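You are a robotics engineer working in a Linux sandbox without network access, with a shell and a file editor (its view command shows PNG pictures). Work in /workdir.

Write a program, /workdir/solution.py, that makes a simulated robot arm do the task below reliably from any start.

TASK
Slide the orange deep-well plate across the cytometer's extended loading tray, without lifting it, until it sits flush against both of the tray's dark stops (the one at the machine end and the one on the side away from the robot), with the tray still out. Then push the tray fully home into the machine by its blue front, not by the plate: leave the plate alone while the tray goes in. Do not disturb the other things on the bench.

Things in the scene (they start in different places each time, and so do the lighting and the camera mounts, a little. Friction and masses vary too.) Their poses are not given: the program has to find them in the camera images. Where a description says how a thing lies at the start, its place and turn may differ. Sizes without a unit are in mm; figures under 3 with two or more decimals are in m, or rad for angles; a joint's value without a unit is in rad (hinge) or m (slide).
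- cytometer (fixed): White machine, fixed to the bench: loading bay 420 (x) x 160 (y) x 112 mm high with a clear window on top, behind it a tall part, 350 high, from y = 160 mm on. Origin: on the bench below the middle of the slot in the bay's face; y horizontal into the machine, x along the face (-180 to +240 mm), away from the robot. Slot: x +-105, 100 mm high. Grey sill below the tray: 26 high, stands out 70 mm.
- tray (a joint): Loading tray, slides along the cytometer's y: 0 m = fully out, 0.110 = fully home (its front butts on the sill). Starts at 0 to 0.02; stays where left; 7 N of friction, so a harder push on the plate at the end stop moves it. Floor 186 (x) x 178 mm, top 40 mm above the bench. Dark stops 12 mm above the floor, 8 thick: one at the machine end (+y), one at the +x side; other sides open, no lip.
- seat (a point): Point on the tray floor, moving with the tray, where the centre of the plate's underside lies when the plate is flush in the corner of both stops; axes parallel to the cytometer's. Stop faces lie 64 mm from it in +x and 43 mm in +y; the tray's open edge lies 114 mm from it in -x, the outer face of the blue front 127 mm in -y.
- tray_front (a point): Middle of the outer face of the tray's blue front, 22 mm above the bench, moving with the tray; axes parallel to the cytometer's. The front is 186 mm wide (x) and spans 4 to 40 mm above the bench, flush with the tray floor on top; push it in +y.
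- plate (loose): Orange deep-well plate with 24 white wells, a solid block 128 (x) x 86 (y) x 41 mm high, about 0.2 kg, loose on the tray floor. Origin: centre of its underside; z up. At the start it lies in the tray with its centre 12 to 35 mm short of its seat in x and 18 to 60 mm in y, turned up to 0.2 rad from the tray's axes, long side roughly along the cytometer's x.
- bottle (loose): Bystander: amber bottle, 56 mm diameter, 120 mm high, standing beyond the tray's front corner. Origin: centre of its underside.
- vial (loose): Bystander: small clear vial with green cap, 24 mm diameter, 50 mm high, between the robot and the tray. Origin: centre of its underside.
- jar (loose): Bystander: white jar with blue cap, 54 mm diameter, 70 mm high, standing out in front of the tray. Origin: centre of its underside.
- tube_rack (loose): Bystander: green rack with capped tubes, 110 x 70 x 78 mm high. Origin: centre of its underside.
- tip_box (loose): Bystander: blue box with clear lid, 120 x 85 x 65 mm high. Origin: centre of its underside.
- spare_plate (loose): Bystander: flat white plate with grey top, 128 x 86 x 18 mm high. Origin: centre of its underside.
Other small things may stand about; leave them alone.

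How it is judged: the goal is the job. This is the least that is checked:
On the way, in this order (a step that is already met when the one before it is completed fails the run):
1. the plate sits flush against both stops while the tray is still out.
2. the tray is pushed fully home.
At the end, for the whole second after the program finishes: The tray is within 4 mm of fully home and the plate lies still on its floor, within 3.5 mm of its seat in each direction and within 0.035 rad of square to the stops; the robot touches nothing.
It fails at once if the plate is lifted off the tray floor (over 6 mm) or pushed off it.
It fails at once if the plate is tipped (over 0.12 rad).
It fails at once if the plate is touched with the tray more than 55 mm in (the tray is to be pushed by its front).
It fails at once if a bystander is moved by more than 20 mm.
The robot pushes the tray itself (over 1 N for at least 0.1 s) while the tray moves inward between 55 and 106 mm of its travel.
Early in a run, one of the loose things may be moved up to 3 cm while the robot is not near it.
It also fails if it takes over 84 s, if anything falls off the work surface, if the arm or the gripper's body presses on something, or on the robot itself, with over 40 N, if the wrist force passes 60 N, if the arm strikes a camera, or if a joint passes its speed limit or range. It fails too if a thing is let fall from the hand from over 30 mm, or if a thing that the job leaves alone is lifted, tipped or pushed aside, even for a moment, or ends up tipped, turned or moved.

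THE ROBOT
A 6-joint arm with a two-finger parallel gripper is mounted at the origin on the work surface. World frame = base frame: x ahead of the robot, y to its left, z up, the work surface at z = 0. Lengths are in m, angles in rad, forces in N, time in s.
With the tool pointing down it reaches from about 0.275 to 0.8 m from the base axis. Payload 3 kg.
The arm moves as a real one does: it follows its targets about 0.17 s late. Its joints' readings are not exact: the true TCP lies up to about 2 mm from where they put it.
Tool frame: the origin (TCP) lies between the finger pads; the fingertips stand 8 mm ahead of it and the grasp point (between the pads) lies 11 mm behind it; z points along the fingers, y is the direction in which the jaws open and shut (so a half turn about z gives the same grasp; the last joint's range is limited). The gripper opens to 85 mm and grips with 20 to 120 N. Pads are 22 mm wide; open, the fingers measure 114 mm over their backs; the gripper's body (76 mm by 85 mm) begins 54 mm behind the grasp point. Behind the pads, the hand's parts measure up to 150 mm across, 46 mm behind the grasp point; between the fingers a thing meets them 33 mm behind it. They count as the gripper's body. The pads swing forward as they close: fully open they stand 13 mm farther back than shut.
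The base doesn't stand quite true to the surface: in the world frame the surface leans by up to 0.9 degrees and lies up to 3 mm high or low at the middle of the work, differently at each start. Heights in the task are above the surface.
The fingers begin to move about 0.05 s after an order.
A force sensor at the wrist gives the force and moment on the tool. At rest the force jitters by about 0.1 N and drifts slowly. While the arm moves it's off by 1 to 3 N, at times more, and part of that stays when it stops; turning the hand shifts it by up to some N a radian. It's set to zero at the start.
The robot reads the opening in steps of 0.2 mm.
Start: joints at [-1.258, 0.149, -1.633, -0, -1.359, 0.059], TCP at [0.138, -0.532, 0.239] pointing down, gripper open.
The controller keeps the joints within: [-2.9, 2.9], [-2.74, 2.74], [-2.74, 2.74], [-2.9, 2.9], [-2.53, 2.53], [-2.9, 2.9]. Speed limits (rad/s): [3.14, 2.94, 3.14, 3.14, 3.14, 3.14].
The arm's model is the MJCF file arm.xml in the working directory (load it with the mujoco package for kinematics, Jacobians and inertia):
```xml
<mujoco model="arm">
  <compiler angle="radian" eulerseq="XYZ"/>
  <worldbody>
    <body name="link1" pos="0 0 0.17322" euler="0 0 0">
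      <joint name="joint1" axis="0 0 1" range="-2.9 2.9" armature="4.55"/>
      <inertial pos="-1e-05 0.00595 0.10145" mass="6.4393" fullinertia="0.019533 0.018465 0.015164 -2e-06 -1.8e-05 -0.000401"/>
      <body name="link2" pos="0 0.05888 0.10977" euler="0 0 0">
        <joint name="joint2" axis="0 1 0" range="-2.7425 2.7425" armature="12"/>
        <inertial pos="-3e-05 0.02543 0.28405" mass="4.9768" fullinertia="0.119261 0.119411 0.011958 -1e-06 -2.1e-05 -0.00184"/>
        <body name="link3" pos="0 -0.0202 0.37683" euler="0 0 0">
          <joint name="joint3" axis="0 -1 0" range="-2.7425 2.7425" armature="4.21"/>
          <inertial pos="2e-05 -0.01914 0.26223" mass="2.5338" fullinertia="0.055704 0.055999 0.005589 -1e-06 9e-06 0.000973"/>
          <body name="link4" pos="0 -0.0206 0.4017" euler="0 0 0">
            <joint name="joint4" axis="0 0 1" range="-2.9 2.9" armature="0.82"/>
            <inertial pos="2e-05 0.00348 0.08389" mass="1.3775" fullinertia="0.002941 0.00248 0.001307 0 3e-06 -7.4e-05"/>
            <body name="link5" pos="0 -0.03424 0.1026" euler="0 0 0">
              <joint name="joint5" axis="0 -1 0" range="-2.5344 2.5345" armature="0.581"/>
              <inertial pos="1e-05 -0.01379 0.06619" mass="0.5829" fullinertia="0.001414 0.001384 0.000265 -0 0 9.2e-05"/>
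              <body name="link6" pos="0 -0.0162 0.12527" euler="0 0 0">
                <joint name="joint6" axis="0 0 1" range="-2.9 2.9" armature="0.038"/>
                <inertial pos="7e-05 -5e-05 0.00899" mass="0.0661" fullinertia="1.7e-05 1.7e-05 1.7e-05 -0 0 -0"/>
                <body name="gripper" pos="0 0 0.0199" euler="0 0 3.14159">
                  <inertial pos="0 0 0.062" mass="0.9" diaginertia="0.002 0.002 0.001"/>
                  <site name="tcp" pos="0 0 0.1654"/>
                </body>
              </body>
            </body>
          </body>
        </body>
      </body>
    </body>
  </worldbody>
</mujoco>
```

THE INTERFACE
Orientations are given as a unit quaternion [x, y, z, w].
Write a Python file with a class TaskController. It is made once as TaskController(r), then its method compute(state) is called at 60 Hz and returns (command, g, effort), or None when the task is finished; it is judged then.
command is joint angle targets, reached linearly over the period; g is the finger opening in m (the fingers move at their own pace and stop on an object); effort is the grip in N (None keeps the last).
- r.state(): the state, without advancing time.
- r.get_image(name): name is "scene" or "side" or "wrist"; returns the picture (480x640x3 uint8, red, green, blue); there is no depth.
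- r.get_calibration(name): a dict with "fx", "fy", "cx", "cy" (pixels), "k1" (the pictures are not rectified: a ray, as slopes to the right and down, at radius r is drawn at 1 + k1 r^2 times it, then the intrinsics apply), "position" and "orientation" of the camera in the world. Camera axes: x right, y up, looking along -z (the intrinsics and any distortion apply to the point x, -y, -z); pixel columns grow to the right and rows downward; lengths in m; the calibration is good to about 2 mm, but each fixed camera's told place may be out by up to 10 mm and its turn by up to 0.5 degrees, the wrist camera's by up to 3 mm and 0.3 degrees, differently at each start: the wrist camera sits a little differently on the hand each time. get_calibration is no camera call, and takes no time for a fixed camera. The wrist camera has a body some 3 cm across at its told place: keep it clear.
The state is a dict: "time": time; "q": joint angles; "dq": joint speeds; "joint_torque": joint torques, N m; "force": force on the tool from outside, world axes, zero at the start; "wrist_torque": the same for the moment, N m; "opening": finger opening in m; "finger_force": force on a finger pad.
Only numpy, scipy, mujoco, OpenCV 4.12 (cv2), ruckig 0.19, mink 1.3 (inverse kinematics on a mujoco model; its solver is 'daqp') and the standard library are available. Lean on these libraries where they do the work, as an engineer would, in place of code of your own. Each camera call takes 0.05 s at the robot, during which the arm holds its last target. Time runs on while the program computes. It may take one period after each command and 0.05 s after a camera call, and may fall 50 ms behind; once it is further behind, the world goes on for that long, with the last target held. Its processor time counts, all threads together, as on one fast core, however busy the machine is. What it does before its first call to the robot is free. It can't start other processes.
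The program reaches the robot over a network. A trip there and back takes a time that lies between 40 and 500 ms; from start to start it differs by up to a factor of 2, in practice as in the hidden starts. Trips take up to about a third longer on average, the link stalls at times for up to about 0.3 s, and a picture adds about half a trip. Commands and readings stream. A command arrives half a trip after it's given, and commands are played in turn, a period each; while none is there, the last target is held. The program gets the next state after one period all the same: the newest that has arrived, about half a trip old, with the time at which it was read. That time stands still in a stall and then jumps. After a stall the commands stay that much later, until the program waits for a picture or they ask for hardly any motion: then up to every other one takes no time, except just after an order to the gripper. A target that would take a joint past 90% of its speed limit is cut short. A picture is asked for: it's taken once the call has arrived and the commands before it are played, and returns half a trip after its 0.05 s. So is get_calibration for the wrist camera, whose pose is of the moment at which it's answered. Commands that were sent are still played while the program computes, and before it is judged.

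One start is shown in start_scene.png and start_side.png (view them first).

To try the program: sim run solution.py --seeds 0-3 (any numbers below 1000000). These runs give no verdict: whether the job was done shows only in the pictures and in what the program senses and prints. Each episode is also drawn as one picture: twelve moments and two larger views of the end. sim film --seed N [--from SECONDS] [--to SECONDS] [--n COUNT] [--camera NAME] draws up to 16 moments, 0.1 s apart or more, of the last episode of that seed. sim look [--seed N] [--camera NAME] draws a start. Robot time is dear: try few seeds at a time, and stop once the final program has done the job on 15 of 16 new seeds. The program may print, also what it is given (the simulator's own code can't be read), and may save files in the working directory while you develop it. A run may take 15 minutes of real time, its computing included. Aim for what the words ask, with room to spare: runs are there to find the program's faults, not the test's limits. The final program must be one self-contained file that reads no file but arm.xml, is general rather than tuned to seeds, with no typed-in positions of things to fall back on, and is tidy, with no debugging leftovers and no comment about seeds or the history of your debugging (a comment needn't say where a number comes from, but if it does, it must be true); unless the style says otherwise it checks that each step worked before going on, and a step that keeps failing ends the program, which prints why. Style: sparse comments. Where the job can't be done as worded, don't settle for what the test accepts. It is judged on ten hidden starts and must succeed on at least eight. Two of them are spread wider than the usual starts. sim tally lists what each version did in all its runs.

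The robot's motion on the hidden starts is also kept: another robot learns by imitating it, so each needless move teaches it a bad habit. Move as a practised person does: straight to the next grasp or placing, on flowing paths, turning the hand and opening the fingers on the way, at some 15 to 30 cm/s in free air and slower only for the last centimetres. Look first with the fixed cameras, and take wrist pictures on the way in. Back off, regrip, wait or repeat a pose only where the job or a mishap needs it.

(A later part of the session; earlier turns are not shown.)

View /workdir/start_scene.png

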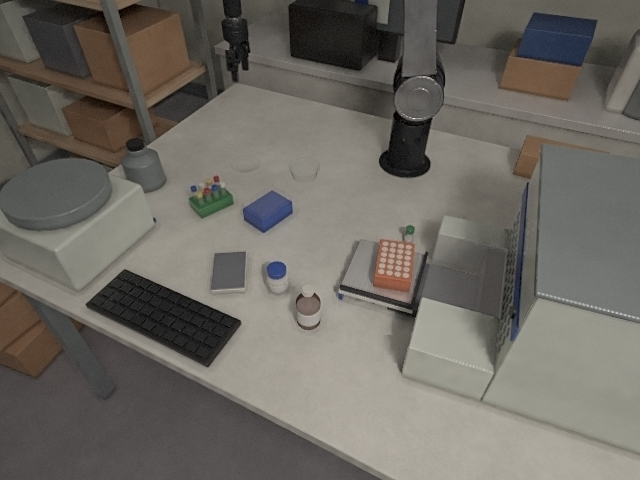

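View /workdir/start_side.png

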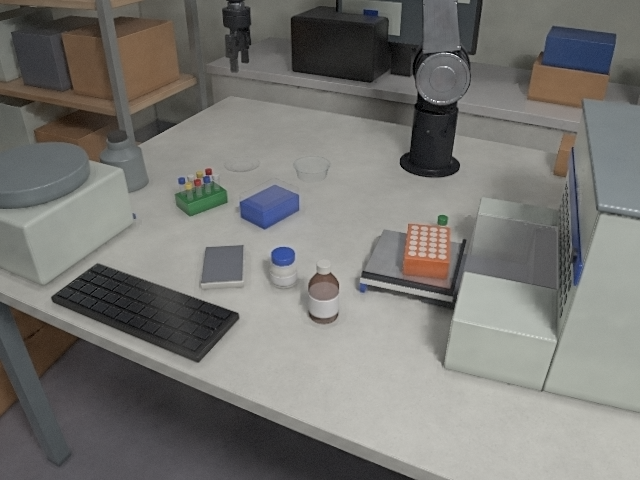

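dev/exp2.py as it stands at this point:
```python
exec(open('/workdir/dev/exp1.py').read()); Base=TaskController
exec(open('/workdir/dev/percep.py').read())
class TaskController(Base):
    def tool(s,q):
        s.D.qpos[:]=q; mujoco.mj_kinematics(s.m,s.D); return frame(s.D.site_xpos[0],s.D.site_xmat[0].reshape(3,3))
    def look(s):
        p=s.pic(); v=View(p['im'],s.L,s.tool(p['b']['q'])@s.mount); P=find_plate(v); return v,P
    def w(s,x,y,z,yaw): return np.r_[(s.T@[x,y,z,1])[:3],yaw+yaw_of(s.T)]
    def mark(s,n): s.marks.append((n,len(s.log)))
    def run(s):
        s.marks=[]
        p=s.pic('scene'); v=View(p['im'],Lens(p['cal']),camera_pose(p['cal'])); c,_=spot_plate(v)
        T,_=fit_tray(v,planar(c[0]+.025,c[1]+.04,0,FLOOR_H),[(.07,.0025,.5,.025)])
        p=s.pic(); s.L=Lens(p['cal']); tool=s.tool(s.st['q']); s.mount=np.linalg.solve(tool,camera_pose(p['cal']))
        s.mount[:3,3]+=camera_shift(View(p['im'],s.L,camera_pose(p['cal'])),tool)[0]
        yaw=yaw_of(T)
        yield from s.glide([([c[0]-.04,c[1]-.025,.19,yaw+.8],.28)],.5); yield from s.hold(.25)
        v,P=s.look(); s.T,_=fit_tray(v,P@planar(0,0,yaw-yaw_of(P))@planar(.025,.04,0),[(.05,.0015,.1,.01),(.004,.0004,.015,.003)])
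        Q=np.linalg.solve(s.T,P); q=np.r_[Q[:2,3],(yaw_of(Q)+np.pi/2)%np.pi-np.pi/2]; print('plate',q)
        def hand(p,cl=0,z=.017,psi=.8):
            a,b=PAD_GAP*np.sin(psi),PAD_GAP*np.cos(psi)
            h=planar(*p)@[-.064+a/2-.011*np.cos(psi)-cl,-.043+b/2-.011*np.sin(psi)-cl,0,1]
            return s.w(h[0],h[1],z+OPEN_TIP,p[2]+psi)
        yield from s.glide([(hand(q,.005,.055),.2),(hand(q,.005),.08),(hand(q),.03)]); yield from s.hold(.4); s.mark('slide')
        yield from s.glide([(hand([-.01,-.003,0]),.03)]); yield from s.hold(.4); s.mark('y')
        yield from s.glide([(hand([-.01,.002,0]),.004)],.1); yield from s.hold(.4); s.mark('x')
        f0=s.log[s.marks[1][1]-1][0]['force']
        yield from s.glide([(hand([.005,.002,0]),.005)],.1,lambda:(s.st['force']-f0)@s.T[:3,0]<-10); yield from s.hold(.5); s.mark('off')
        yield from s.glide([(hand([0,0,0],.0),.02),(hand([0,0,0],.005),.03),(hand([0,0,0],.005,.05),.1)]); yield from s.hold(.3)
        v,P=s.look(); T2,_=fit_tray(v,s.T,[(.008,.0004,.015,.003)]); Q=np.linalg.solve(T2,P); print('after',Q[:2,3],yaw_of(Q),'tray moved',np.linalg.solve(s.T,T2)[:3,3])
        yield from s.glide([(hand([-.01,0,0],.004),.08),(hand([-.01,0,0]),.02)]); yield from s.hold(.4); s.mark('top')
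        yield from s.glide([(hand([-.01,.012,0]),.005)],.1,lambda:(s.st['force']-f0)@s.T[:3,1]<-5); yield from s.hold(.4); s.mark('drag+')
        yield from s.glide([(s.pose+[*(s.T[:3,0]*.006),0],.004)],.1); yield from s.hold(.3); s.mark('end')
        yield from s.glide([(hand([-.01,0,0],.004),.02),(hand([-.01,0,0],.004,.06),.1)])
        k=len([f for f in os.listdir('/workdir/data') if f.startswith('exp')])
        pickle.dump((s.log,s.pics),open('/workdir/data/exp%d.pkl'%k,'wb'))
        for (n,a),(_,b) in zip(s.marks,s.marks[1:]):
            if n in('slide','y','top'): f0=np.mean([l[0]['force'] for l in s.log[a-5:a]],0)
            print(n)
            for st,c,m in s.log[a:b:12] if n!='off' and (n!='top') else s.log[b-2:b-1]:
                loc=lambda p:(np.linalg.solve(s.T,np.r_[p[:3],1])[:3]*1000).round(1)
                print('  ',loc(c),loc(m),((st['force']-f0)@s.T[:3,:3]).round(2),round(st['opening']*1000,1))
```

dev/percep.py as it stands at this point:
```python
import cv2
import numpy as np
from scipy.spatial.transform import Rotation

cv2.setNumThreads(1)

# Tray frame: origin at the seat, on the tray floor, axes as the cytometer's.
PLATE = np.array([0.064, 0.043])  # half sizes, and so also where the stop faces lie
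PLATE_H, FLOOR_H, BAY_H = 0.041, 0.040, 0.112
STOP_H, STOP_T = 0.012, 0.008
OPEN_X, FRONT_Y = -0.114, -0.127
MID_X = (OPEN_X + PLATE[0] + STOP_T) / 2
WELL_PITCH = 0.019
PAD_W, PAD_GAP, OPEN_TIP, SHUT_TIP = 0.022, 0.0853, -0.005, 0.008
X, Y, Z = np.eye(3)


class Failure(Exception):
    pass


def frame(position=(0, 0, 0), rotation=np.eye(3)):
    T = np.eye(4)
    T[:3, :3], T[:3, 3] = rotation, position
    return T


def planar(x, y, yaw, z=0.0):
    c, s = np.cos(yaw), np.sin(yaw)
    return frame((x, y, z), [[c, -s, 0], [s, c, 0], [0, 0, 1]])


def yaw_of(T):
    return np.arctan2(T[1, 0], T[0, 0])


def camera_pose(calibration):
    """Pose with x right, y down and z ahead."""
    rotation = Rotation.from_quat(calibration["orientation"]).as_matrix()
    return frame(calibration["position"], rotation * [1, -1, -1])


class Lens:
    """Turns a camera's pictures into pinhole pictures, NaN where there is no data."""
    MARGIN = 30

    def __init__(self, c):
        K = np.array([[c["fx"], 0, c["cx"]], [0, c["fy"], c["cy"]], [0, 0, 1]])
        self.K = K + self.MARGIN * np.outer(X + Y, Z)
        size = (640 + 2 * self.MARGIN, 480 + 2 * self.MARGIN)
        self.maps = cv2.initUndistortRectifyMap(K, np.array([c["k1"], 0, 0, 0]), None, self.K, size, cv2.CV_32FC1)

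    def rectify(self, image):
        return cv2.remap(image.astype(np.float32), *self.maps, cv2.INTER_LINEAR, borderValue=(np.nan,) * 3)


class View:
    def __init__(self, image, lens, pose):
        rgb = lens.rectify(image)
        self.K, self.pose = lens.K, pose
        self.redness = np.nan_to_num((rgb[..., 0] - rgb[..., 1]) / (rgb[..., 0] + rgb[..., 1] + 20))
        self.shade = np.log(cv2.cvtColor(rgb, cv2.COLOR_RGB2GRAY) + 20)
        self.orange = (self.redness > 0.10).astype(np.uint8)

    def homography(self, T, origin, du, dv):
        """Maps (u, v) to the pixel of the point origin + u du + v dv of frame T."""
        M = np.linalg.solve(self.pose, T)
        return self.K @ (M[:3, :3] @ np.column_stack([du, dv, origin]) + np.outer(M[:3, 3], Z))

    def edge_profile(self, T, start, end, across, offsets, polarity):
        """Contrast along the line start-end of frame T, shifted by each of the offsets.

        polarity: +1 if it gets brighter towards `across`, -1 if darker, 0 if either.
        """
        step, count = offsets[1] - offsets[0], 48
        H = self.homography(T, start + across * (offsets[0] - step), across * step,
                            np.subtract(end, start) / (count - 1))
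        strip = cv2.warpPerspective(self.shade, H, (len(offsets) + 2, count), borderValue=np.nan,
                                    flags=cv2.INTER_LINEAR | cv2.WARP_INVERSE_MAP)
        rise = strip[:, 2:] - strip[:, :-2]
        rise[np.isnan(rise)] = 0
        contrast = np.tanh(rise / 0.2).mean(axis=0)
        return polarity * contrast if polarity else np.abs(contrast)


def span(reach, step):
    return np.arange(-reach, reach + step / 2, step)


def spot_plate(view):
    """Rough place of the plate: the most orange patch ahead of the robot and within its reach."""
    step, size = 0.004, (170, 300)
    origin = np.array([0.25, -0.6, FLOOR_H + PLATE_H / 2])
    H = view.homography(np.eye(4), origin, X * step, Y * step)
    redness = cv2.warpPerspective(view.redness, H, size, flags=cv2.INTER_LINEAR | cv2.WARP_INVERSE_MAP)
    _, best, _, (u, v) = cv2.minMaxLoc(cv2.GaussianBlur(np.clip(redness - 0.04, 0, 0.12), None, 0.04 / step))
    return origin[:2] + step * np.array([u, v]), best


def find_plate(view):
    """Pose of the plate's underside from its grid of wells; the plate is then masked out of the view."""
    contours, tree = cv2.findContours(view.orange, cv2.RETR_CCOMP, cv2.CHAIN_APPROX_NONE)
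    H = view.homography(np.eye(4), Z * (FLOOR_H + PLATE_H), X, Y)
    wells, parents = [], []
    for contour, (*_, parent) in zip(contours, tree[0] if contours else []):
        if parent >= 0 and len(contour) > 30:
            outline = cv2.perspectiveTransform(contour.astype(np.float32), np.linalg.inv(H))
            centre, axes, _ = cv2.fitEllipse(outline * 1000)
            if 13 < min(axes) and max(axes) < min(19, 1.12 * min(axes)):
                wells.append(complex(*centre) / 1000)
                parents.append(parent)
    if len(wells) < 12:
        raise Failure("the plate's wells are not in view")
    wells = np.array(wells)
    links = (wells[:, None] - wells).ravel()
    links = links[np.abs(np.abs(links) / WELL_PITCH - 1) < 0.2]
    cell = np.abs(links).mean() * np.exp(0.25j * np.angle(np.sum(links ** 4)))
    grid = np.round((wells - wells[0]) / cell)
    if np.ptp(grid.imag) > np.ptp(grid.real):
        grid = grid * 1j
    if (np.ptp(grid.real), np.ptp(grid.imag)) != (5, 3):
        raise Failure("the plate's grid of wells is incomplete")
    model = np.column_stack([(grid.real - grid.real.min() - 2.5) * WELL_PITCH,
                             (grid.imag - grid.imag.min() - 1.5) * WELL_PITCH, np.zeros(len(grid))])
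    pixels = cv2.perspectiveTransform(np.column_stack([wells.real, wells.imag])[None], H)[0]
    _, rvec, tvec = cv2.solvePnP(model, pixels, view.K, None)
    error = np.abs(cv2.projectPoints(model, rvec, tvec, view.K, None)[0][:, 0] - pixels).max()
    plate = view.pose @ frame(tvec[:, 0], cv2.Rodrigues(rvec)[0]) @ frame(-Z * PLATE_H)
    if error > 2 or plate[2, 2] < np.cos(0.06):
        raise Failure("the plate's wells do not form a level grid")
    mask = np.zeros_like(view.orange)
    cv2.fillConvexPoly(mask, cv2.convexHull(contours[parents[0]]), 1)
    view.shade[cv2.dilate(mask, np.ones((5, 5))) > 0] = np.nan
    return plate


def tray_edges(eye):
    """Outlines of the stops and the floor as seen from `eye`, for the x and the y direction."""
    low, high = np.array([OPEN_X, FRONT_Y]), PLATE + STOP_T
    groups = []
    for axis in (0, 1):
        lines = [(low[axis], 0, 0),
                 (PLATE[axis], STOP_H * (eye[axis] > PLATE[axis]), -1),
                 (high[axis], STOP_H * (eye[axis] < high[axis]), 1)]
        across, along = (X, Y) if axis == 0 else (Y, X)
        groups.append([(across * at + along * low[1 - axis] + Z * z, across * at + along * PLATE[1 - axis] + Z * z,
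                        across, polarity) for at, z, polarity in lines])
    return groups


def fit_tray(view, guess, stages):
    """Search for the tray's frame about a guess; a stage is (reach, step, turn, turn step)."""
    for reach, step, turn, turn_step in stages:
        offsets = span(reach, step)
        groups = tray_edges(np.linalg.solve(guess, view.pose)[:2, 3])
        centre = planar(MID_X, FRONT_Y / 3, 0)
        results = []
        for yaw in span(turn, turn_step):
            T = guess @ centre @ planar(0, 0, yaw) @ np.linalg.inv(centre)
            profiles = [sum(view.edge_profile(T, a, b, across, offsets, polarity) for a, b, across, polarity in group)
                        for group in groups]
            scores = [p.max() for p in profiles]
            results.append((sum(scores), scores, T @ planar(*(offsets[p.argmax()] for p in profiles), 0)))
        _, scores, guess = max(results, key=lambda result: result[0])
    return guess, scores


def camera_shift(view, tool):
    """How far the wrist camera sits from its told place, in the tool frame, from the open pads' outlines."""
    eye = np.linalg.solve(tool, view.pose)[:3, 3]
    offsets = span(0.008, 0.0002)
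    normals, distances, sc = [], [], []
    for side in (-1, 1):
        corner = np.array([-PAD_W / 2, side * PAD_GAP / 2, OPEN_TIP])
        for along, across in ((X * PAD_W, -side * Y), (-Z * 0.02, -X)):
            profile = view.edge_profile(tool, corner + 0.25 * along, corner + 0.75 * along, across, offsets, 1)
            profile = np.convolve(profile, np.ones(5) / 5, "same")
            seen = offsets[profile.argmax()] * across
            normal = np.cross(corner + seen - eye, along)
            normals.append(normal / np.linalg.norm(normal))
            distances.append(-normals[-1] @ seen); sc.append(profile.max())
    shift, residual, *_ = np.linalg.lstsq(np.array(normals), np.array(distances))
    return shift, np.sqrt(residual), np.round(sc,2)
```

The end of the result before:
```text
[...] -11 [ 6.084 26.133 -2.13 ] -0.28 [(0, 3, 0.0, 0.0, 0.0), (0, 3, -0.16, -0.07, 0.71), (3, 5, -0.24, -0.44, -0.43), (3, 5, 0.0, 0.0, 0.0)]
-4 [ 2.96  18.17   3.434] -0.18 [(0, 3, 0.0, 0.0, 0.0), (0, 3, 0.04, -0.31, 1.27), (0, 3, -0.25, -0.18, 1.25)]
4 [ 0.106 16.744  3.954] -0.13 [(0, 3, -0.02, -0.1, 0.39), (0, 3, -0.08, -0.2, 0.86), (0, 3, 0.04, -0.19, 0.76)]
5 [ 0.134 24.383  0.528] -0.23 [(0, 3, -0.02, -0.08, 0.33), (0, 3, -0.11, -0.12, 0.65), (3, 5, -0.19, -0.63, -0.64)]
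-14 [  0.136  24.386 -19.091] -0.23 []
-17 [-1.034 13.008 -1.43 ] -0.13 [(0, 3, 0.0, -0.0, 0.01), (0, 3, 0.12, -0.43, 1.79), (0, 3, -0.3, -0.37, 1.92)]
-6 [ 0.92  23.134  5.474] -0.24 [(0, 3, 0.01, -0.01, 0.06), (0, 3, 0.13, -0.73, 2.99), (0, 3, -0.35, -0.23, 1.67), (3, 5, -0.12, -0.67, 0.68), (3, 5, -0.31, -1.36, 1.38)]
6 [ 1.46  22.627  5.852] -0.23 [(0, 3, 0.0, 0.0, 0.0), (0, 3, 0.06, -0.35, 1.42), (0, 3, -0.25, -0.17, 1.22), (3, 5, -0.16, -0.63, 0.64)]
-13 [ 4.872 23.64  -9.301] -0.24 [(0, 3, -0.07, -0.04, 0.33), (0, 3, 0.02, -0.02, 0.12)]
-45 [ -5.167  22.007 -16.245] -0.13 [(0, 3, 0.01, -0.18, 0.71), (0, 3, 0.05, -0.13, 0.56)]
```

```bash
cd /workdir; cat > dev/exp3.py <<'E'
exec(open('/workdir/dev/exp2.py').read()); Base=TaskController
np.set_printoptions(precision=1,suppress=True)
class TaskController(Base):
    def run(s):
        p=s.pic('scene'); v=View(p['im'],Lens(p['cal']),camera_pose(p['cal'])); c,_=spot_plate(v)
        T,_=fit_tray(v,planar(c[0]+.025,c[1]+.04,0,FLOOR_H),[(.07,.0025,.5,.025)])
        p=s.pic(); s.L=Lens(p['cal']); tool=s.tool(s.st['q']); s.mount=np.linalg.solve(tool,camera_pose(p['cal']))
        s.mount[:3,3]+=camera_shift(View(p['im'],s.L,camera_pose(p['cal'])),tool)[0]
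        yaw=yaw_of(T)
        yield from s.glide([([c[0]-.04,c[1]-.025,.19,yaw+.95],.28)],.5); yield from s.hold(.25)
        v,P=s.look(); s.T,_=fit_tray(v,P@planar(0,0,yaw-yaw_of(P))@planar(.025,.04,0),[(.05,.0015,.1,.01),(.004,.0004,.015,.003)])
        def rel(P):
            Q=np.linalg.solve(s.T,P); return np.r_[Q[:2,3],yaw_of(Q)%np.pi]
        def hand(p,cl=0,z=.018,psi=.35):
            a,b=PAD_GAP*np.sin(psi),PAD_GAP*np.cos(psi)
            h=planar(*p)@[-.064+a/2-.011*np.cos(psi)-cl,-.043+b/2-.011*np.sin(psi)-cl,0,1]
            return s.w(h[0],h[1],z+OPEN_TIP,p[2]+psi)
        U=[1e3,1e3,57.3]
        for dth,Rr,ang in ((.45,.08,124),(.6,.04,45)):
            q=rel(P); path=[q]
            for t in np.linspace(q[2],q[2]-dth,11)[1:]: path.append(np.r_[path[-1][:2]+Rr*dth/10*np.array([np.cos(t+dth/20+np.radians(ang)),np.sin(t+dth/20+np.radians(ang))]),t])
            yield from s.glide([(hand(q,.005,.055),.2),(hand(q,.005),.08),(hand(q),.02)]); i=len(s.log)
            yield from s.glide([(hand(a),.04) for a in path[1:]]); yield from s.hold(.3)
            F=np.array([l[0]['force'] for l in s.log[i:]]); print((F-F[0])[::10].T)
            yield from s.glide([(hand(path[-1],.005),.03),(hand(path[-1],.005,.06),.1),(hand(path[-1],-.015,.09),.15)]); yield from s.hold(.3)
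            v,P=s.look(); print('start',q*U,'plan',path[-1]*U,'got',rel(P)*U)
        k=len([f for f in os.listdir('/workdir/data') if f.startswith('exp')])
        pickle.dump((s.log,s.pics),open('/workdir/data/exp%d.pkl'%k,'wb'))
E
sim run dev/exp3.py --seeds 174-174;  sim run dev/exp3.py --seeds 178-178
```

```text
seed 174: ran (17.05 s)
  peaks (forces smoothed over 0.04 s; joint_speed as a share of its limit): {'wrist_N': 1.33, 'joint_speed': 0.41}
  printed:
    [[ 0.   0.8  0.4  0.9  0.4  0.8  1.2  0.8  0.6  0.7  1.2  0.4  0.9  1.2]
     [ 0.  -0.1 -0.   0.2  0.1  0.4  0.6  0.7  0.9  1.1  1.   1.4  1.4  1.2]
     [ 0.   0.2 -0.2 -0.5 -0.2 -0.3 -0.2  0.4  0.4 -0.2  0.1  0.3 -0.1  0.4]]
    start [-11.  -49.8  91.6] plan [-44.  -63.5  65.8] got [-37.7 -59.8  59.8]
    [[ 0.   0.2  0.2  0.9  0.7  0.5  0.3  0.6  0.8  1.6  1.4  0.8  0.7]
     [ 0.   0.4  0.3 -0.2  0.4 -0.   0.8  1.2  0.9  1.7  1.   1.5  1.4]
     [ 0.   0.   0.5  1.   0.8  0.7 -0.1 -0.2  0.2 -0.5 -0.3 -0.4 -0.3]]
    start [-37.7 -59.8  59.8] plan [-36.7 -36.2  25.5] got [-37.3 -35.8  25.6]
seed 174 drawn, picture: /workdir/pics/film_15_174.png
1 run
seed 178: ran (16.65 s)
  peaks (forces smoothed over 0.04 s; joint_speed as a share of its limit): {'wrist_N': 1.15, 'joint_speed': 0.41}
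  printed:
    [[ 0.  -0.2 -0.   0.6  0.6  0.6  0.9  0.7 -0.3  0.3  0.6  0.7  1.   1. ]
     [ 0.  -0.4  0.2  0.2  0.6 -0.2  0.1  0.2  0.3  0.6  0.5  0.8  0.4  0.2]
     [ 0.   0.3  0.8  0.  -0.2 -0.2  0.5 -0.2  0.6  1.2  0.1  0.7  0.3  0.6]]
    start [  6.1 -53.   91. ] plan [-27.  -66.5  65.2] got [-19.8 -60.9  60.9]
    [[ 0.  -0.2 -0.9 -0.1  0.1 -0.6 -0.3  0.8  0.4  0.2  0.1  0.2 -0.1]
     [ 0.  -0.3 -0.1 -0.9 -0.7 -0.7 -1.3 -1.1 -0.7 -1.4 -0.9 -0.6 -0.7]
     [ 0.   0.3  0.1  1.4  0.9  0.9  0.5  0.3  1.1  0.4  0.5  0.1 -0. ]]
    start [-19.8 -60.9  60.9] plan [-19.3 -37.2  26.5] got [-19.3 -36.7  27. ]
seed 178 drawn, picture: /workdir/pics/film_16_178.png
1 run
```

```bash
cd /workdir; cat > solution.py <<'E'
"""Seat the deep-well plate in the corner of the cytometer's tray, then push the tray home.

The plate is wider than the jaws, so the open fingers straddle one of its corners and push on
two faces at once. A plate that lies crosswise is first turned the same way, as with a spanner.
"""
from collections import deque

import cv2
import mink
import mujoco
import numpy as np
from scipy.optimize import nnls
from scipy.spatial.transform import Rotation

cv2.setNumThreads(1)

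DT = 1 / 60
X, Y, Z = np.eye(3)

# Tray frame: origin at the seat, on the tray floor, axes as the cytometer's.
PLATE = np.array([0.064, 0.043])  # half sizes, and so also where the stop faces lie
PLATE_H, WELL_PITCH = 0.041, 0.019
FLOOR_H, BAY_H, STOP_H, STOP_T = 0.040, 0.112, 0.012, 0.008
OPEN_X, FRONT_Y = -0.114, -0.127
MID_X = (OPEN_X + PLATE[0] + STOP_T) / 2
SLOT_HALF, BAY_NEAR_END = 0.105, 0.180
TRAVEL, MAX_START = 0.110, 0.020
FACE_Y = 0.063  # the bay's face with the tray fully out

# The open hand.
PAD_W, PAD_GAP, TIP_Z = 0.022, 0.085, -0.005
HAND_HALF = np.array([0.014, 0.075])
GRIP = 60

# Fingertip heights above the tray floor.
LOOK_Z, CHECK_Z, PUSH_Z, FRONT_Z = 0.150, 0.062, 0.017, -0.020

# The hand's yaw against the plate's long side sets where the two fingers touch it.
SEAT_GRIP, TURN_GRIP = 0.96, 0.35
CLEARANCE = 0.005
MAX_SEAT_TURN = 0.4
FRICTION_RADIUS, PAD_FRICTION = 0.052, 0.65

FAST, MEDIUM, SLIDE, SLOW, CREEP = 0.28, 0.18, 0.05, 0.03, 0.01
TURN_RATE = 1.3
TRIES = 5


class Failure(Exception):
    pass


def frame(position=(0, 0, 0), rotation=np.eye(3)):
    T = np.eye(4)
    T[:3, :3], T[:3, 3] = rotation, position
    return T


def planar(x, y, yaw, z=0.0):
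    c, s = np.cos(yaw), np.sin(yaw)
    return frame((x, y, z), [[c, -s, 0], [s, c, 0], [0, 0, 1]])


def yaw_of(T):
    return np.arctan2(T[1, 0], T[0, 0])


def span(reach, step):
    return np.arange(-reach, reach + step / 2, step)


# ---------------------------------------------------------------- vision

def camera_pose(calibration):
    """Pose with x right, y down and z ahead."""
    rotation = Rotation.from_quat(calibration["orientation"]).as_matrix()
    return frame(calibration["position"], rotation * [1, -1, -1])


class Lens:
    """Turns a camera's pictures into pinhole pictures, NaN where there is no data."""
    MARGIN = 30

    def __init__(self, c):
        K = np.array([[c["fx"], 0, c["cx"]], [0, c["fy"], c["cy"]], [0, 0, 1]])
        self.K = K + self.MARGIN * np.outer(X + Y, Z)
        size = (640 + 2 * self.MARGIN, 480 + 2 * self.MARGIN)
        self.maps = cv2.initUndistortRectifyMap(K, np.array([c["k1"], 0, 0, 0]), None, self.K, size, cv2.CV_32FC1)

    def rectify(self, image):
        return cv2.remap(image.astype(np.float32), *self.maps, cv2.INTER_LINEAR, borderValue=(np.nan,) * 3)


class View:
    def __init__(self, image, lens, pose):
        rgb = lens.rectify(image)
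        self.K, self.pose = lens.K, pose
        self.redness = np.nan_to_num((rgb[..., 0] - rgb[..., 1]) / (rgb[..., 0] + rgb[..., 1] + 20))
        self.shade = np.log(cv2.cvtColor(rgb, cv2.COLOR_RGB2GRAY) + 20)

    def homography(self, T, origin, du, dv):
        """Maps (u, v) to the pixel of the point origin + u du + v dv of frame T."""
        M = np.linalg.solve(self.pose, T)
        return self.K @ (M[:3, :3] @ np.column_stack([du, dv, origin]) + np.outer(M[:3, 3], Z))

    def edge_profile(self, T, start, end, across, offsets, polarity):
        """Contrast along the line start-end of frame T, shifted by each of the offsets.

        polarity: +1 if it gets brighter towards `across`, -1 if darker, 0 if either.
        """
        step, count = offsets[1] - offsets[0], 64
        H = self.homography(T, start + across * (offsets[0] - step), across * step, (end - start) / (count - 1))
        strip = cv2.warpPerspective(self.shade, H, (len(offsets) + 2, count), borderValue=np.nan,
                                    flags=cv2.INTER_LINEAR | cv2.WARP_INVERSE_MAP)
        rise = strip[:, 2:] - strip[:, :-2]
        rise[np.isnan(rise)] = 0
        contrast = np.tanh(rise / 0.2).mean(axis=0)
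        return np.maximum(polarity * contrast, 0) if polarity else np.abs(contrast)


def camera_shift(view, tool):
    """How far the wrist camera sits from its told place, in the tool frame, from the open pads' outlines."""
    eye = np.linalg.solve(tool, view.pose)[:3, 3]
    offsets = span(0.008, 0.0002)
    normals, distances = [], []
    for side in (-1, 1):
        corner = np.array([-PAD_W / 2, side * PAD_GAP / 2, TIP_Z])
        for along, across in ((X * PAD_W, -side * Y), (-Z * PAD_W, -X)):
            profile = view.edge_profile(tool, corner + 0.25 * along, corner + 0.75 * along, across, offsets, 1)
            seen = offsets[np.convolve(profile, np.ones(5), "same").argmax()] * across
            normal = np.cross(corner + seen - eye, along)
            normals.append(normal / np.linalg.norm(normal))
            distances.append(-normals[-1] @ seen)
    shift, residual, *_ = np.linalg.lstsq(np.array(normals), np.array(distances))
    return shift if np.sqrt(residual[0]) < 0.0004 and np.linalg.norm(shift) < 0.006 else None


def spot_plate(view):
    """Rough place of the plate: the most orange patch ahead of the robot and within its reach."""
    step, size = 0.004, (170, 300)
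    origin = np.array([0.25, -0.6, FLOOR_H + PLATE_H / 2])
    H = view.homography(np.eye(4), origin, X * step, Y * step)
    redness = cv2.warpPerspective(view.redness, H, size, flags=cv2.INTER_LINEAR | cv2.WARP_INVERSE_MAP)
    _, best, _, cell = cv2.minMaxLoc(cv2.GaussianBlur(np.clip(redness - 0.04, 0, 0.12), None, 0.04 / step))
    return origin[:2] + step * np.array(cell) if best > 0.025 else None


def find_plate(view):
    """Pose of the plate's underside from its grid of wells; the plate is then masked out of the view."""
    orange = (view.redness > 0.10).astype(np.uint8)
    contours, tree = cv2.findContours(orange, cv2.RETR_CCOMP, cv2.CHAIN_APPROX_NONE)
    H = view.homography(np.eye(4), Z * (FLOOR_H + PLATE_H), X, Y)
    wells = []
    for contour, (*_, parent) in zip(contours, tree[0] if contours else []):
        if parent >= 0 and len(contour) > 30:
            outline = cv2.perspectiveTransform(contour.astype(np.float32), np.linalg.inv(H))
            centre, axes, _ = cv2.fitEllipse(outline * 1000)
            if 13 < min(axes) and max(axes) < min(19, 1.12 * min(axes)):
                wells.append(complex(*centre) / 1000)
                body = contours[parent]
    if len(wells) < 12:
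        return None
    wells = np.array(wells)
    links = (wells[:, None] - wells).ravel()
    links = links[np.abs(np.abs(links) / WELL_PITCH - 1) < 0.2]
    cell = np.abs(links).mean() * np.exp(0.25j * np.angle(np.sum(links ** 4)))
    grid = np.round((wells - wells[0]) / cell)
    if np.ptp(grid.imag) > np.ptp(grid.real):
        grid = grid * 1j
    if (np.ptp(grid.real), np.ptp(grid.imag)) != (5, 3):
        return None
    model = WELL_PITCH * np.column_stack([grid.real - grid.real.min() - 2.5, grid.imag - grid.imag.min() - 1.5,
                                          np.zeros(len(grid))])
    pixels = cv2.perspectiveTransform(np.column_stack([wells.real, wells.imag])[None], H)[0]
    _, rvec, tvec = cv2.solvePnP(model, pixels, view.K, None)
    error = np.abs(cv2.projectPoints(model, rvec, tvec, view.K, None)[0][:, 0] - pixels).max()
    plate = view.pose @ frame(tvec[:, 0], cv2.Rodrigues(rvec)[0]) @ frame(-Z * PLATE_H)
    if error > 2 or plate[2, 2] < np.cos(0.06):
        return None
    mask = cv2.fillConvexPoly(np.zeros_like(orange), cv2.convexHull(body), 1)
    view.shade[cv2.dilate(mask, np.ones((5, 5))) > 0] = np.nan
    return plate


def tray_edges(axis, eye):
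    """The tray's edges across one axis as seen from `eye`: (start, end, polarity, weight)."""
    across, along = (X, Y) if axis == 0 else (Y, X)
    low, inner, outer = np.array([OPEN_X, FRONT_Y]), PLATE, PLATE + STOP_T
    whole, stop_end = (low[1 - axis], inner[1 - axis]), (inner[1 - axis] + 0.001, outer[1 - axis] - 0.001)
    lines = [(outer[axis], STOP_H * (eye[axis] < outer[axis]), whole, 1, 1.5),
             (inner[axis], STOP_H, whole, -1, 1.0),
             (low[axis], STOP_H, stop_end, -1, 0.5),
             (low[axis], 0, whole, -1, 1.0),
             (low[axis] + 0.0008, 0, whole, 1, 1.0)]  # inner side of the floor's dark bevel
    return [(across * at + along * a + Z * z, across * at + along * b + Z * z, polarity, weight)
            for at, z, (a, b), polarity, weight in lines]


def fit_tray(view, guess, reach, step, turn, turn_step):
    """The tray frame near a guess whose edges show the most contrast, and the weaker axis's score."""
    offsets = span(reach, step)
    eye = np.linalg.solve(guess, view.pose)[:2, 3]
    edges = [tray_edges(axis, eye) for axis in (0, 1)]
    centre = planar(MID_X, FRONT_Y / 3, 0)
    results = []
    for yaw in span(turn, turn_step):
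        T = guess @ centre @ planar(0, 0, yaw) @ np.linalg.inv(centre)
        profiles = [sum(weight * view.edge_profile(T, a, b, across, offsets, polarity)
                        for a, b, polarity, weight in group) for group, across in zip(edges, (X, Y))]
        results.append((T @ planar(*(offsets[p.argmax()] for p in profiles), 0), [p.max() for p in profiles]))
    tray, scores = max(results, key=lambda result: sum(result[1]))
    return tray, min(scores)


def find_face(view, tray):
    """The y of the bay's face in the tray frame, from the edges of its block nearest the robot."""
    offsets = FACE_Y - 0.018 + span(0.022, 0.0005)
    corners = [np.array([MID_X - x, 0, z - FLOOR_H])
               for x, z in ((BAY_NEAR_END, 0), (SLOT_HALF, 0), (SLOT_HALF, BAY_H), (BAY_NEAR_END, BAY_H))]
    profile = sum(view.edge_profile(tray, a, b, Y, offsets, 0) for a, b in zip(corners, corners[1:]))
    return offsets[np.convolve(profile, np.ones(3), "same").argmax()]


# ---------------------------------------------------------------- pushing
# Plate and hand poses here are (x, y, yaw) in the tray frame. side = 1 straddles the plate's
# (-x, -y) corner and side = -1 its (+x, -y) corner.

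def contacts(grip, side):
    """Where the fingers touch the plate's long and short face, in the plate's frame."""
    return (PAD_GAP * np.diag([np.sin(grip), np.cos(grip)]) - PLATE) * [side, 1]


def straddle(plate, grip, side=1, clearance=0.0):
    heading = np.array([side * np.cos(grip), np.sin(grip)])
    centre = contacts(grip, side).mean(axis=0) - heading * PAD_W / 2 - clearance * np.array([side, 1])
    return np.r_[(planar(*plate) @ [*centre, 0, 1])[:2], plate[2] + np.arctan2(heading[1], heading[0])]


def extent(half_sizes, yaw):
    return np.abs(planar(0, 0, yaw)[:2, :2]) @ half_sizes


def plan_turn(start, face):
    """Plate poses for a turn to nearly square that both fingers can drive without slipping.

    Each step is a non-negative mix of pushes along the edges of the fingers' friction cones,
    chosen to keep the plate on the floor and off the stops, and the hand off the bay.
    """
    side, steps = np.sign(start[2]), 14
    cone = np.arctan(PAD_FRICTION)
    angles = np.array([np.pi / 2 - cone, np.pi / 2 + cone, -cone, cone])
    pushes = np.array([side * np.cos(angles), np.sin(angles)])
    points = np.repeat(contacts(TURN_GRIP, side), 2, axis=0).T
    spins = (points[0] * pushes[1] - points[1] * pushes[0]) / FRICTION_RADIUS ** 2
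    yaws = np.linspace(start[2], 0.1 * side, steps + 1)
    moves = np.hstack([planar(0, 0, yaw)[:2, :2] @ pushes for yaw in (yaws[1:] + yaws[:-1]) / 2])
    shift_x, shift_y = np.kron(np.tri(steps), np.ones(4)) * moves[:, None]
    room = []
    for yaw in yaws[1:]:
        size, hand = extent(PLATE, yaw), straddle([0, 0, yaw], TURN_GRIP, side)
        high = PLATE - size - 0.004
        high[1] = min(high[1], face - 0.008 - hand[1] - extent(HAND_HALF, hand[2])[1])
        room.append([*(high - start[:2]), start[0] - size[0] - OPEN_X + 0.005])
    weight = 5
    system = np.block([[weight * np.vstack([shift_x, shift_y, -shift_x]), np.eye(3 * steps)],
                       [np.kron(np.eye(steps), spins), np.zeros((steps, 3 * steps))],
                       [np.eye(4 * steps), np.zeros((4 * steps, 3 * steps))]])
    mix, cost = nnls(system, np.r_[weight * np.transpose(room).ravel(), np.diff(yaws), np.zeros(4 * steps)])
    mix = mix[:4 * steps]
    path = np.column_stack([start[0] + shift_x @ mix, start[1] + shift_y @ mix, yaws[1:]])
    return cost, side, np.vstack([start, path])


def plan_slide(start):
    """Plate poses to just short of the side stop, square and against the end stop."""
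    path = np.linspace(start, [-0.003, -0.001, 0], 9)
    path[:, 2] = start[2] * np.clip(np.linspace(1, -0.25, 9), 0, 1)
    for pose in path[1:]:
        pose[:2] = np.minimum(pose[:2], PLATE - extent(PLATE, pose[2]) - [0.003, 0.001])
    return path


# ---------------------------------------------------------------- the arm

class Arm:
    """Moves the downward-pointing hand. Poses are (x, y, z, yaw); motions are generators."""

    def __init__(self):
        self.model = mujoco.MjModel.from_xml_path("arm.xml")
        self.commanded, self.measured = mink.Configuration(self.model), mink.Configuration(self.model)
        self.task = mink.FrameTask("tcp", "site", position_cost=1, orientation_cost=1)
        self.forces = deque(maxlen=3)
        self.target = None

    def sense(self, state):
        self.measured.update(state["q"])
        self.tool = self.measured.get_transform_frame_to_world("tcp", "site").as_matrix()
        self.speed = np.linalg.norm(state["dq"])
        self.forces.append(state["force"])
        self.force = np.mean(self.forces, axis=0)
        if self.target is None:
            self.commanded.update(state["q"])
            self.target = np.r_[self.tool[:3, 3], yaw_of(self.tool)]

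    def joint_targets(self):
        x, y, z, yaw = self.target
        self.task.set_target(mink.SE3.from_matrix(planar(x, y, yaw, z) @ np.diag([1, -1, -1, 1])))
        for _ in range(2):
            self.commanded.integrate_inplace(mink.solve_ik(self.commanded, [self.task], 1, "daqp", 1e-6), 1)
        return self.commanded.q.copy()

    def glide(self, legs, blend=0.35, stop=lambda: False):
        """Follow (pose, speed) legs as one motion with rounded corners; returns whether `stop` ended it."""
        poses, times = [self.target], [0.0]
        for pose, speed in legs:
            change = pose - poses[-1]
            times.append(times[-1] + max(np.linalg.norm(change[:3]) / speed, abs(change[3]) / TURN_RATE))
            poses.append(pose)
        window = np.hanning(round(blend / DT) + 2)[1:-1]
        clock = np.arange(-len(window) + 2, np.ceil(times[-1] / DT) + len(window)) * DT
        path = [np.convolve(np.interp(clock, times, axis), window / window.sum(), "valid")
                for axis in np.transpose(poses)]
        for self.target in np.transpose(path):
            yield
            if stop():
                return True
        return False

    def press(self, direction, zero, force, lead, reach):
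        """Creep along `direction` until it is resisted by `force`; returns whether it was within `reach`.

        The target never leads the last reading by more than `lead`, which bounds the force
        however late the readings are.
        """
        start = self.target[:3] @ direction
        for _ in range(round((1.5 + 4 * reach / CREEP) / DT)):
            if (zero - self.force) @ direction > force:
                return True
            room = min(self.tool[:3, 3] @ direction + lead, start + reach) - self.target[:3] @ direction
            self.target = self.target + np.r_[direction, 0] * np.clip(room, 0, CREEP * DT)
            yield
        return False


# ---------------------------------------------------------------- the job

class TaskController:
    def __init__(self, r):
        self.r = r
        self.arm = Arm()
        self.job = self.run()

    def compute(self, state):
        self.arm.sense(state)
        try:
            next(self.job)
        except StopIteration:
            return None
        return self.arm.joint_targets(), PAD_GAP, GRIP

    def run(self):
        try:
            plate = yield from self.approach()
            yield from self.seat_plate(plate)
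            yield from self.close_tray()
        except Failure as failure:
            print("Stopped:", failure)

    def at(self, hand, height):
        """Arm pose for a hand pose in the tray frame with the fingertips at `height`."""
        return np.r_[(self.tray @ [hand[0], hand[1], height + TIP_Z, 1])[:3], hand[2] + yaw_of(self.tray)]

    def survey(self):
        """Rough tray frame and plate pose from a fixed camera."""
        for name in ("scene", "side"):
            calibration = self.r.get_calibration(name)
            view = View(self.r.get_image(name), Lens(calibration), camera_pose(calibration))
            spot = spot_plate(view)
            if spot is not None:
                tray, _ = fit_tray(view, planar(*spot, 0, FLOOR_H), 0.09, 0.003, 0.5, 0.025)
                return planar(*spot, yaw_of(tray), FLOOR_H)
        raise Failure("neither fixed camera shows the plate")

    def wrist_view(self):
        """A wrist picture once the hand has come to rest."""
        for _ in range(8):
            yield
        for _ in range(4):
            image = self.r.get_image("wrist")
            self.arm.sense(self.r.state())
            if self.arm.speed < 0.06:
                break
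        view = View(image, self.lens, self.arm.tool @ self.mount)
        if not self.mount_checked:
            shift = camera_shift(view, self.arm.tool)
            if shift is not None:
                self.mount, self.mount_checked = frame(shift) @ self.mount, True
                view.pose = self.arm.tool @ self.mount
        return view

    def look(self, first):
        """Refine the tray frame and return the plate's pose in it, rising for a wider view if need be."""
        for _ in range(3):
            view = yield from self.wrist_view()
            plate = find_plate(view)
            if plate is not None:
                tray = self.tray
                if first:
                    guess = plate @ planar(0, 0, yaw_of(tray) - yaw_of(plate)) @ planar(0.02, 0.04, 0)
                    tray, _ = fit_tray(view, guess, 0.055, 0.001, 0.08, 0.008)
                    tray, score = fit_tray(view, tray, 0.004, 0.0004, 0.012, 0.002)
                else:
                    tray, score = fit_tray(view, tray, 0.012, 0.0004, 0.006, 0.002)
                if score > 0.4:
                    moved = np.linalg.solve(self.tray, tray)[1, 3]
                    self.face = find_face(view, tray) if first else self.face - moved
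                    self.tray = tray
                    plate = np.linalg.solve(tray, plate)
                    return np.r_[plate[:2, 3], (yaw_of(plate) + np.pi / 2) % np.pi - np.pi / 2]
            yield from self.arm.glide([(self.arm.target + [0, 0, 0.05, 0], MEDIUM)])
        raise Failure("the wrist camera does not show the plate and the tray clearly")

    def approach(self):
        calibration = self.r.get_calibration("wrist")
        self.lens = Lens(calibration)
        self.mount, self.mount_checked = np.linalg.solve(self.arm.tool, camera_pose(calibration)), False
        self.tray = self.survey()
        yield from self.arm.glide([(self.at(straddle(np.zeros(3), SEAT_GRIP), LOOK_Z), FAST)], blend=0.5)
        return (yield from self.look(first=True))

    def seat_plate(self, plate):
        for _ in range(TRIES):
            if abs(plate[2]) > MAX_SEAT_TURN:
                yield from self.turn(plate)
                pressed = False
            else:
                pressed = yield from self.slide(plate)
            plate = yield from self.look(first=False)
            if FACE_Y - self.face > 0.045:
                raise Failure("the tray has slid too far in to go on with the plate")
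            if pressed and np.all(np.abs(plate) < [0.002, 0.002, 0.02]):
                return
        raise Failure("the plate does not sit flush against both stops")

    def engage(self, plate, grip, side):
        """Legs that lower the fingers on either side of the plate's corner and close in on it."""
        beside = straddle(plate, grip, side, CLEARANCE)
        return [(self.at(beside, CHECK_Z - 0.005), MEDIUM), (self.at(beside, PUSH_Z), MEDIUM / 2),
                (self.at(straddle(plate, grip, side), PUSH_Z), SLOW)]

    def release(self, side, plate):
        """Let go of the plate, and rise to where the wrist camera sees it and the next push starts."""
        held = np.linalg.solve(self.tray, self.arm.tool)
        grip = SEAT_GRIP if plate is None else TURN_GRIP
        yaw = yaw_of(held) - np.arctan2(np.sin(grip), side * np.cos(grip))
        away = planar(0, 0, yaw)[:2, :2] @ [-side * CLEARANCE, -CLEARANCE]
        hand = np.r_[held[:2, 3] + away, yaw_of(held)]
        legs = [(self.at(hand, PUSH_Z), SLIDE), (self.at(hand, CHECK_Z), MEDIUM)]
        if plate is not None:
            legs.append((self.at(straddle(plate, SEAT_GRIP, 1, CLEARANCE), CHECK_Z + 0.01), MEDIUM))
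        yield from self.arm.glide(legs, blend=0.25)

    def turn(self, plate):
        starts = [np.r_[plate[:2], yaw] for yaw in (plate[2] % np.pi, plate[2] % -np.pi) if abs(yaw) < 2]
        _, side, path = min((plan_turn(start, self.face) for start in starts), key=lambda plan: plan[0])
        legs = [(self.at(straddle(pose, TURN_GRIP, side), PUSH_Z), 0.07) for pose in path[1:]]
        yield from self.arm.glide(self.engage(path[0], TURN_GRIP, side) + legs)
        yield from self.release(side, path[-1])

    def slide(self, plate):
        """Push the plate into the corner; returns whether both stops were felt."""
        arm = self.arm
        path = plan_slide(plate)
        legs = [(self.at(straddle(pose, SEAT_GRIP), PUSH_Z), SLIDE) for pose in path[1:]]
        yield from arm.glide(self.engage(plate, SEAT_GRIP, 1) + legs)
        zero = arm.force
        pressed = yield from arm.press(self.tray[:3, 1], zero, 3.0, 0.002, 0.006)
        pressed &= yield from arm.press(self.tray[:3, 0], zero, 6.0, 0.005, 0.012)
        yield from self.release(1, None)
        return pressed

    def close_tray(self):
        arm, inward = self.arm, self.tray[:3, 1]
        remaining = TRAVEL - (FACE_Y - self.face)

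        def hand(travel, height=FRONT_Z):
            return self.at([MID_X, FRONT_Y - PAD_W / 2 + travel, np.pi / 2], height)

        yield from arm.glide([(hand(-0.012, CHECK_Z - 0.01), FAST), (hand(-0.012), MEDIUM), (hand(0.004), SLOW),
                              (hand(min(remaining - 0.006, TRAVEL - MAX_START - 0.002)), 0.08)])
        zero = arm.force
        home = yield from arm.press(inward, zero, 8.0, 0.005, 0.03)
        travel = np.linalg.solve(self.tray, arm.tool)[1, 3] - FRONT_Y + PAD_W / 2
        yield from arm.glide([(hand(travel - 0.015), 0.08), (hand(travel - 0.025, CHECK_Z), MEDIUM)])
        if not home:
            raise Failure("the tray did not reach its end stop")
E
cat > dev/rec.py <<'E'
# dev wrapper: runs solution.py, records everything, then looks at the plate through the window
import pickle, os, time
exec(open('/workdir/solution.py').read()); Base=TaskController
np.set_printoptions(precision=1,suppress=True)
class Spy:
    def __init__(s,r,o): s.r=r; s.o=o
    def state(s): return s.r.state()
    def get_calibration(s,n): c=s.r.get_calibration(n); s.o.rec['cal'][n]=c; return c
    def get_image(s,n):
        im=s.r.get_image(n); s.o.rec['pics'].append(dict(n=n,im=im,st=s.r.state(),i=len(s.o.rec['log']))); return im
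_press=Arm.press
def press(a,d,zero,force,lead,reach):
    o=a.o; t=o.t; ok=yield from _press(a,d,zero,force,lead,reach)
    h=np.linalg.solve(o.tray,a.tool)[:2,3]; ref=straddle(np.zeros(3),SEAT_GRIP)[:2] if h[1]>-.035 and abs(yaw_of(np.linalg.solve(o.tray,a.tool))-1.57)>.2 else np.array([MID_X,FRONT_Y-PAD_W/2])
    print('%.2f-%.2f press'%(t,o.t),ok,'at',(h-ref)*1e3,'F',(a.force-zero)@o.tray[:3,:3]); return ok
Arm.press=press
class TaskController(Base):
    def __init__(s,r):
        s.rec=dict(cal={},pics=[],log=[],looks=[]); super().__init__(Spy(r,s)); s.arm.o=s
        s.name='/workdir/data/run%03d.pkl'%len([f for f in os.listdir('/workdir/data') if f.startswith('run')])
    def compute(s,st):
        s.t=st['time']; out=super().compute(st); s.rec['log'].append((st,s.arm.target.copy(),s.arm.tool.copy())); return out
    def look(s,first):
        old=s.tray; n=len(s.rec['pics']); p=yield from super().look(first)
        s.rec['looks'].append(dict(tray=s.tray,plate=p,face=s.face,mount=s.mount,first=first,pic=len(s.rec['pics'])-1,old=old))
        d=np.linalg.solve(old,s.tray)
        print('%.2f look'%s.t,len(s.rec['pics'])-n,'plate',p*[1e3,1e3,57.3],'tray in %.1f'%((FACE_Y-s.face)*1e3),'dtray',np.r_[d[:2,3]*1e3,yaw_of(d)*57.3],s.mount_checked,'v %.3f'%s.arm.speed, *(['plate moved',p[:2]*1e3+d[:2,3]*1e3] if first else []))
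        return p
    def run(s):
        yield from super().run()
        print('%.2f done'%s.t,s.name); s.rec['end']=len(s.rec['log'])
        if os.path.exists('/workdir/dev/AUDIT') and hasattr(s,'face'):
            yield from s.arm.glide([(s.arm.target+[0,0,.06,0],.25),(s.at([-.01,.03,np.pi/2],.15),.25)])
            v=yield from s.wrist_view(); s.rec['audit']=v.pose
        pickle.dump(s.rec,open(s.name,'wb'))
E
touch dev/AUDIT; cat > dev/t8.py <<'E'
import sys; sys.path.insert(0,'/workdir')
import pickle,time,os; os.chdir('/workdir')
from solution import *
np.set_printoptions(precision=1,suppress=True,linewidth=160)
arm=Arm()
for k in range(6):
    log,pics=pickle.load(open('data/exp%d.pkl'%k,'rb')); print('exp',k); c=pics[0]['cal']; v=View(pics[0]['im'],Lens(c),camera_pose(c)); sp=spot_plate(v)
    t=time.time(); T,_=fit_tray(v,planar(*sp,0,FLOOR_H),.09,.003,.5,.025); print(np.degrees(yaw_of(T)),time.time()-t); first=True
    for p in [p for p in pics if p['n']=='wrist'][1:4]:
        arm.sense(p['b']); c=p['cal']; v=View(p['im'],Lens(c),camera_pose(c)); sh=camera_shift(v,arm.tool); t=time.time()
        if sh is not None: v.pose[:3,3]+=arm.tool[:3,:3]@sh
        P=find_plate(v)
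        if P is None: print('none'); continue
        T,_=fit_tray(v,P@planar(0,0,yaw_of(T)-yaw_of(P))@planar(.02,.04,0),.055,.001,.08,.008); T,sc=fit_tray(v,T,.004,.0004,.012,.002); f=find_face(v,T)
        print('  ',None if sh is None else sh*1e3,T[:3,3]*1e3,'%.2f sc %.2f face %.1f t %.3f'%(np.degrees(yaw_of(T)),sc,f*1e3,time.time()-t),np.linalg.solve(T,P)[:2,3]*1e3)
for th in (1.57,1.35,1.8,.6):
  for x,y in ((.008,-.036),(-.022,-.036),(-.022,-.05),(-.05,-.036)):
    for t in (th,th-np.pi):
      if abs(t)<2:
        c,side,P=plan_turn(np.array([x,y,t]),.043); lim=np.array([PLATE-extent(PLATE,p[2])-p[:2] for p in P])
        print(x,y,round(t,2),'cost %.1f'%(c*1e3),'min gap',lim.min(0)*1e3,'overhang %.0f'%(max(OPEN_X-p[0]+extent(PLATE,p[2])[0] for p in P)*1e3),'end',P[-1,:2]*1e3)
E
python dev/t8.py
```

```text
exp 0
-5.729577951308212 0.022510528564453125
   [ 1.4 -1.3  0. ] [545.4 265.3  45.1] -6.65 sc 1.22 face 47.5 t 0.030 [-14. -43.]
   [ 1.7 -1.3  0. ] [545.1 265.1  45.1] -6.65 sc 1.10 face 47.5 t 0.026 [-14. -43.]
   [ 1.6 -1.4  0.3] [545.1 265.2  45.1] -6.65 sc 1.14 face 47.5 t 0.026 [-14. -43.]
exp 1
7.161972439135322 0.02222156524658203
   [ 1.2  1.6 -0.3] [580.7 186.9  38.6] 6.13 sc 2.19 face 56.0 t 0.024 [-25.1 -28.6]
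   [ 1.3  1.6 -0.6] [580.7 186.5  38.8] 6.13 sc 2.35 face 56.0 t 0.025 [-25.4 -28.2]
   [ 1.3  1.6 -0.6] [580.7 186.8  39.1] 6.13 sc 2.42 face 56.0 t 0.027 [-25.4 -28.2]
exp 2
-2.8647889756540934 0.022655963897705078
   [-2.3 -1.1 -2.5] [676.3 207.2  42. ] -3.21 sc 2.35 face 63.0 t 0.026 [-26. -32.]
   [-2.1 -1.1 -1.8] [676.2 213.8  42.7] -3.21 sc 1.67 face 49.0 t 0.026 [-0. -0.]
exp 3
-4.2971834634811525 0.022409677505493164
   [-0.6 -0.4 -3.1] [607.7 190.2  40.9] -5.67 sc 1.14 face 50.0 t 0.024 [-26.5 -34.4]
   [-0.6 -0.5 -2.8] [608.5 198.2  41.3] -5.67 sc 1.02 face 63.5 t 0.027 [-0.4 -0.4]
exp 4
-1.4323944878270338 0.02279376983642578
   [-2.7 -0.3 -0.9] [543.4 220.   33.2] -1.20 sc 1.12 face 63.0 t 0.026 [-10.  -49.8]
   [-2.   0.1 -0.9] [542.7 221.6  33.1] -1.43 sc 0.79 face 24.0 t 0.026 [-35.5 -61.6]
   [-2.2 -0.  -0.6] [542.3 219.5  33.3] -1.43 sc 1.32 face 62.0 t 0.027 [-35.  -35.6]
exp 5
4.297183463481203 0.022739410400390625
   [-2.3  0.3 -2.1] [541.1 170.9  38.4] 3.50 sc 1.24 face 55.0 t 0.026 [  5.9 -52.6]
   [-2.   0.5 -2.1] [539.8 172.8  38.3] 3.73 sc 0.53 face 23.5 t 0.026 [-19.1 -62.4]
   [-2.1  0.5 -2.1] [540.7 171.1  39. ] 3.50 sc 2.09 face 58.5 t 0.026 [-19.  -36.6]
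0.008 -0.036 1.57 cost 17.9 min gap [10.  10.1] overhang 2 end [-32.8 -25.5]
0.008 -0.036 -1.57 cost 292.9 min gap [-11.9  -9.8] overhang 6 end [-52.5 -19.9]
-0.022 -0.036 1.57 cost 29.2 min gap [13.7  3.4] overhang 5 end [-17.7 -24.7]
-0.022 -0.036 -1.57 cost 83.3 min gap [ 0.  -1.4] overhang 5 end [-51.1 -24. ]
-0.022 -0.05 1.57 cost 16.0 min gap [28.9 10.7] overhang 5 end [-35.7 -25.5]
-0.022 -0.05 -1.57 cost 26.4 min gap [3.8 4. ] overhang -6 end [-40.  -24.7]
-0.05 -0.036 1.57 cost 164.2 min gap [ 3.5 -5.2] overhang 14 end [ -7.5 -22.4]
-0.05 -0.036 -1.57 cost 20.5 min gap [3.9 6.9] overhang -13 end [-33.  -25.1]
0.008 -0.036 1.35 cost 26.7 min gap [0.  3.3] overhang 0 end [-17. -25.]
0.008 -0.036 -1.79 cost 302.5 min gap [-14.1 -10.7] overhang 7 end [-52.7 -18.8]
-0.022 -0.036 1.35 cost 26.1 min gap [12.8  3. ] overhang 5 end [-16.8 -24.8]
-0.022 -0.036 -1.79 cost 81.0 min gap [ 0.3 -1.2] overhang 5 end [-50.8 -24. ]
-0.022 -0.05 1.35 cost 12.6 min gap [29.  11.1] overhang 5 end [-37.  -25.6]
-0.022 -0.05 -1.79 cost 32.1 min gap [3.6 3.8] overhang -6 end [-40.2 -24.6]
-0.05 -0.036 1.35 cost 146.9 min gap [ 3.7 -4.2] overhang 12 end [ -7.6 -23.2]
-0.05 -0.036 -1.79 cost 21.4 min gap [3.9 7.1] overhang -8 end [-28.4 -25.2]
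0.008 -0.036 1.8 cost 18.7 min gap [-0.4  6.9] overhang 3 end [-36.4 -25.7]
0.008 -0.036 -1.34 cost 268.2 min gap [-9.9 -8.4] overhang 6 end [-52.3 -20.8]
-0.022 -0.036 1.8 cost 30.9 min gap [14.7  3.7] overhang 5 end [-18.7 -24.6]
-0.022 -0.036 -1.34 cost 74.7 min gap [ 0.6 -0.9] overhang 5 end [-51.1 -24.4]
-0.022 -0.05 1.8 cost 19.2 min gap [28.9 10.6] overhang 5 end [-35.8 -25.5]
-0.022 -0.05 -1.34 cost 19.2 min gap [3.9 5.9] overhang -10 end [-35.8 -25.1]
-0.05 -0.036 1.8 cost 166.6 min gap [ 3.5 -5.6] overhang 14 end [ -7.5 -22. ]
-0.05 -0.036 -1.34 cost 19.0 min gap [3.9 5. ] overhang -7 end [-36.4 -25.1]
0.008 -0.036 0.6 cost 185.8 min gap [-21.1   4.6] overhang -25 end [ -6.7 -22.5]
-0.022 -0.036 0.6 cost 7.1 min gap [8.3 7.4] overhang -10 end [-12.2 -25.6]
-0.022 -0.05 0.6 cost 4.3 min gap [ 8.9 21.2] overhang -14 end [-22.2 -33.2]
-0.05 -0.036 0.6 cost 10.9 min gap [20.   6.7] overhang 13 end [-24.  -25.6]
```

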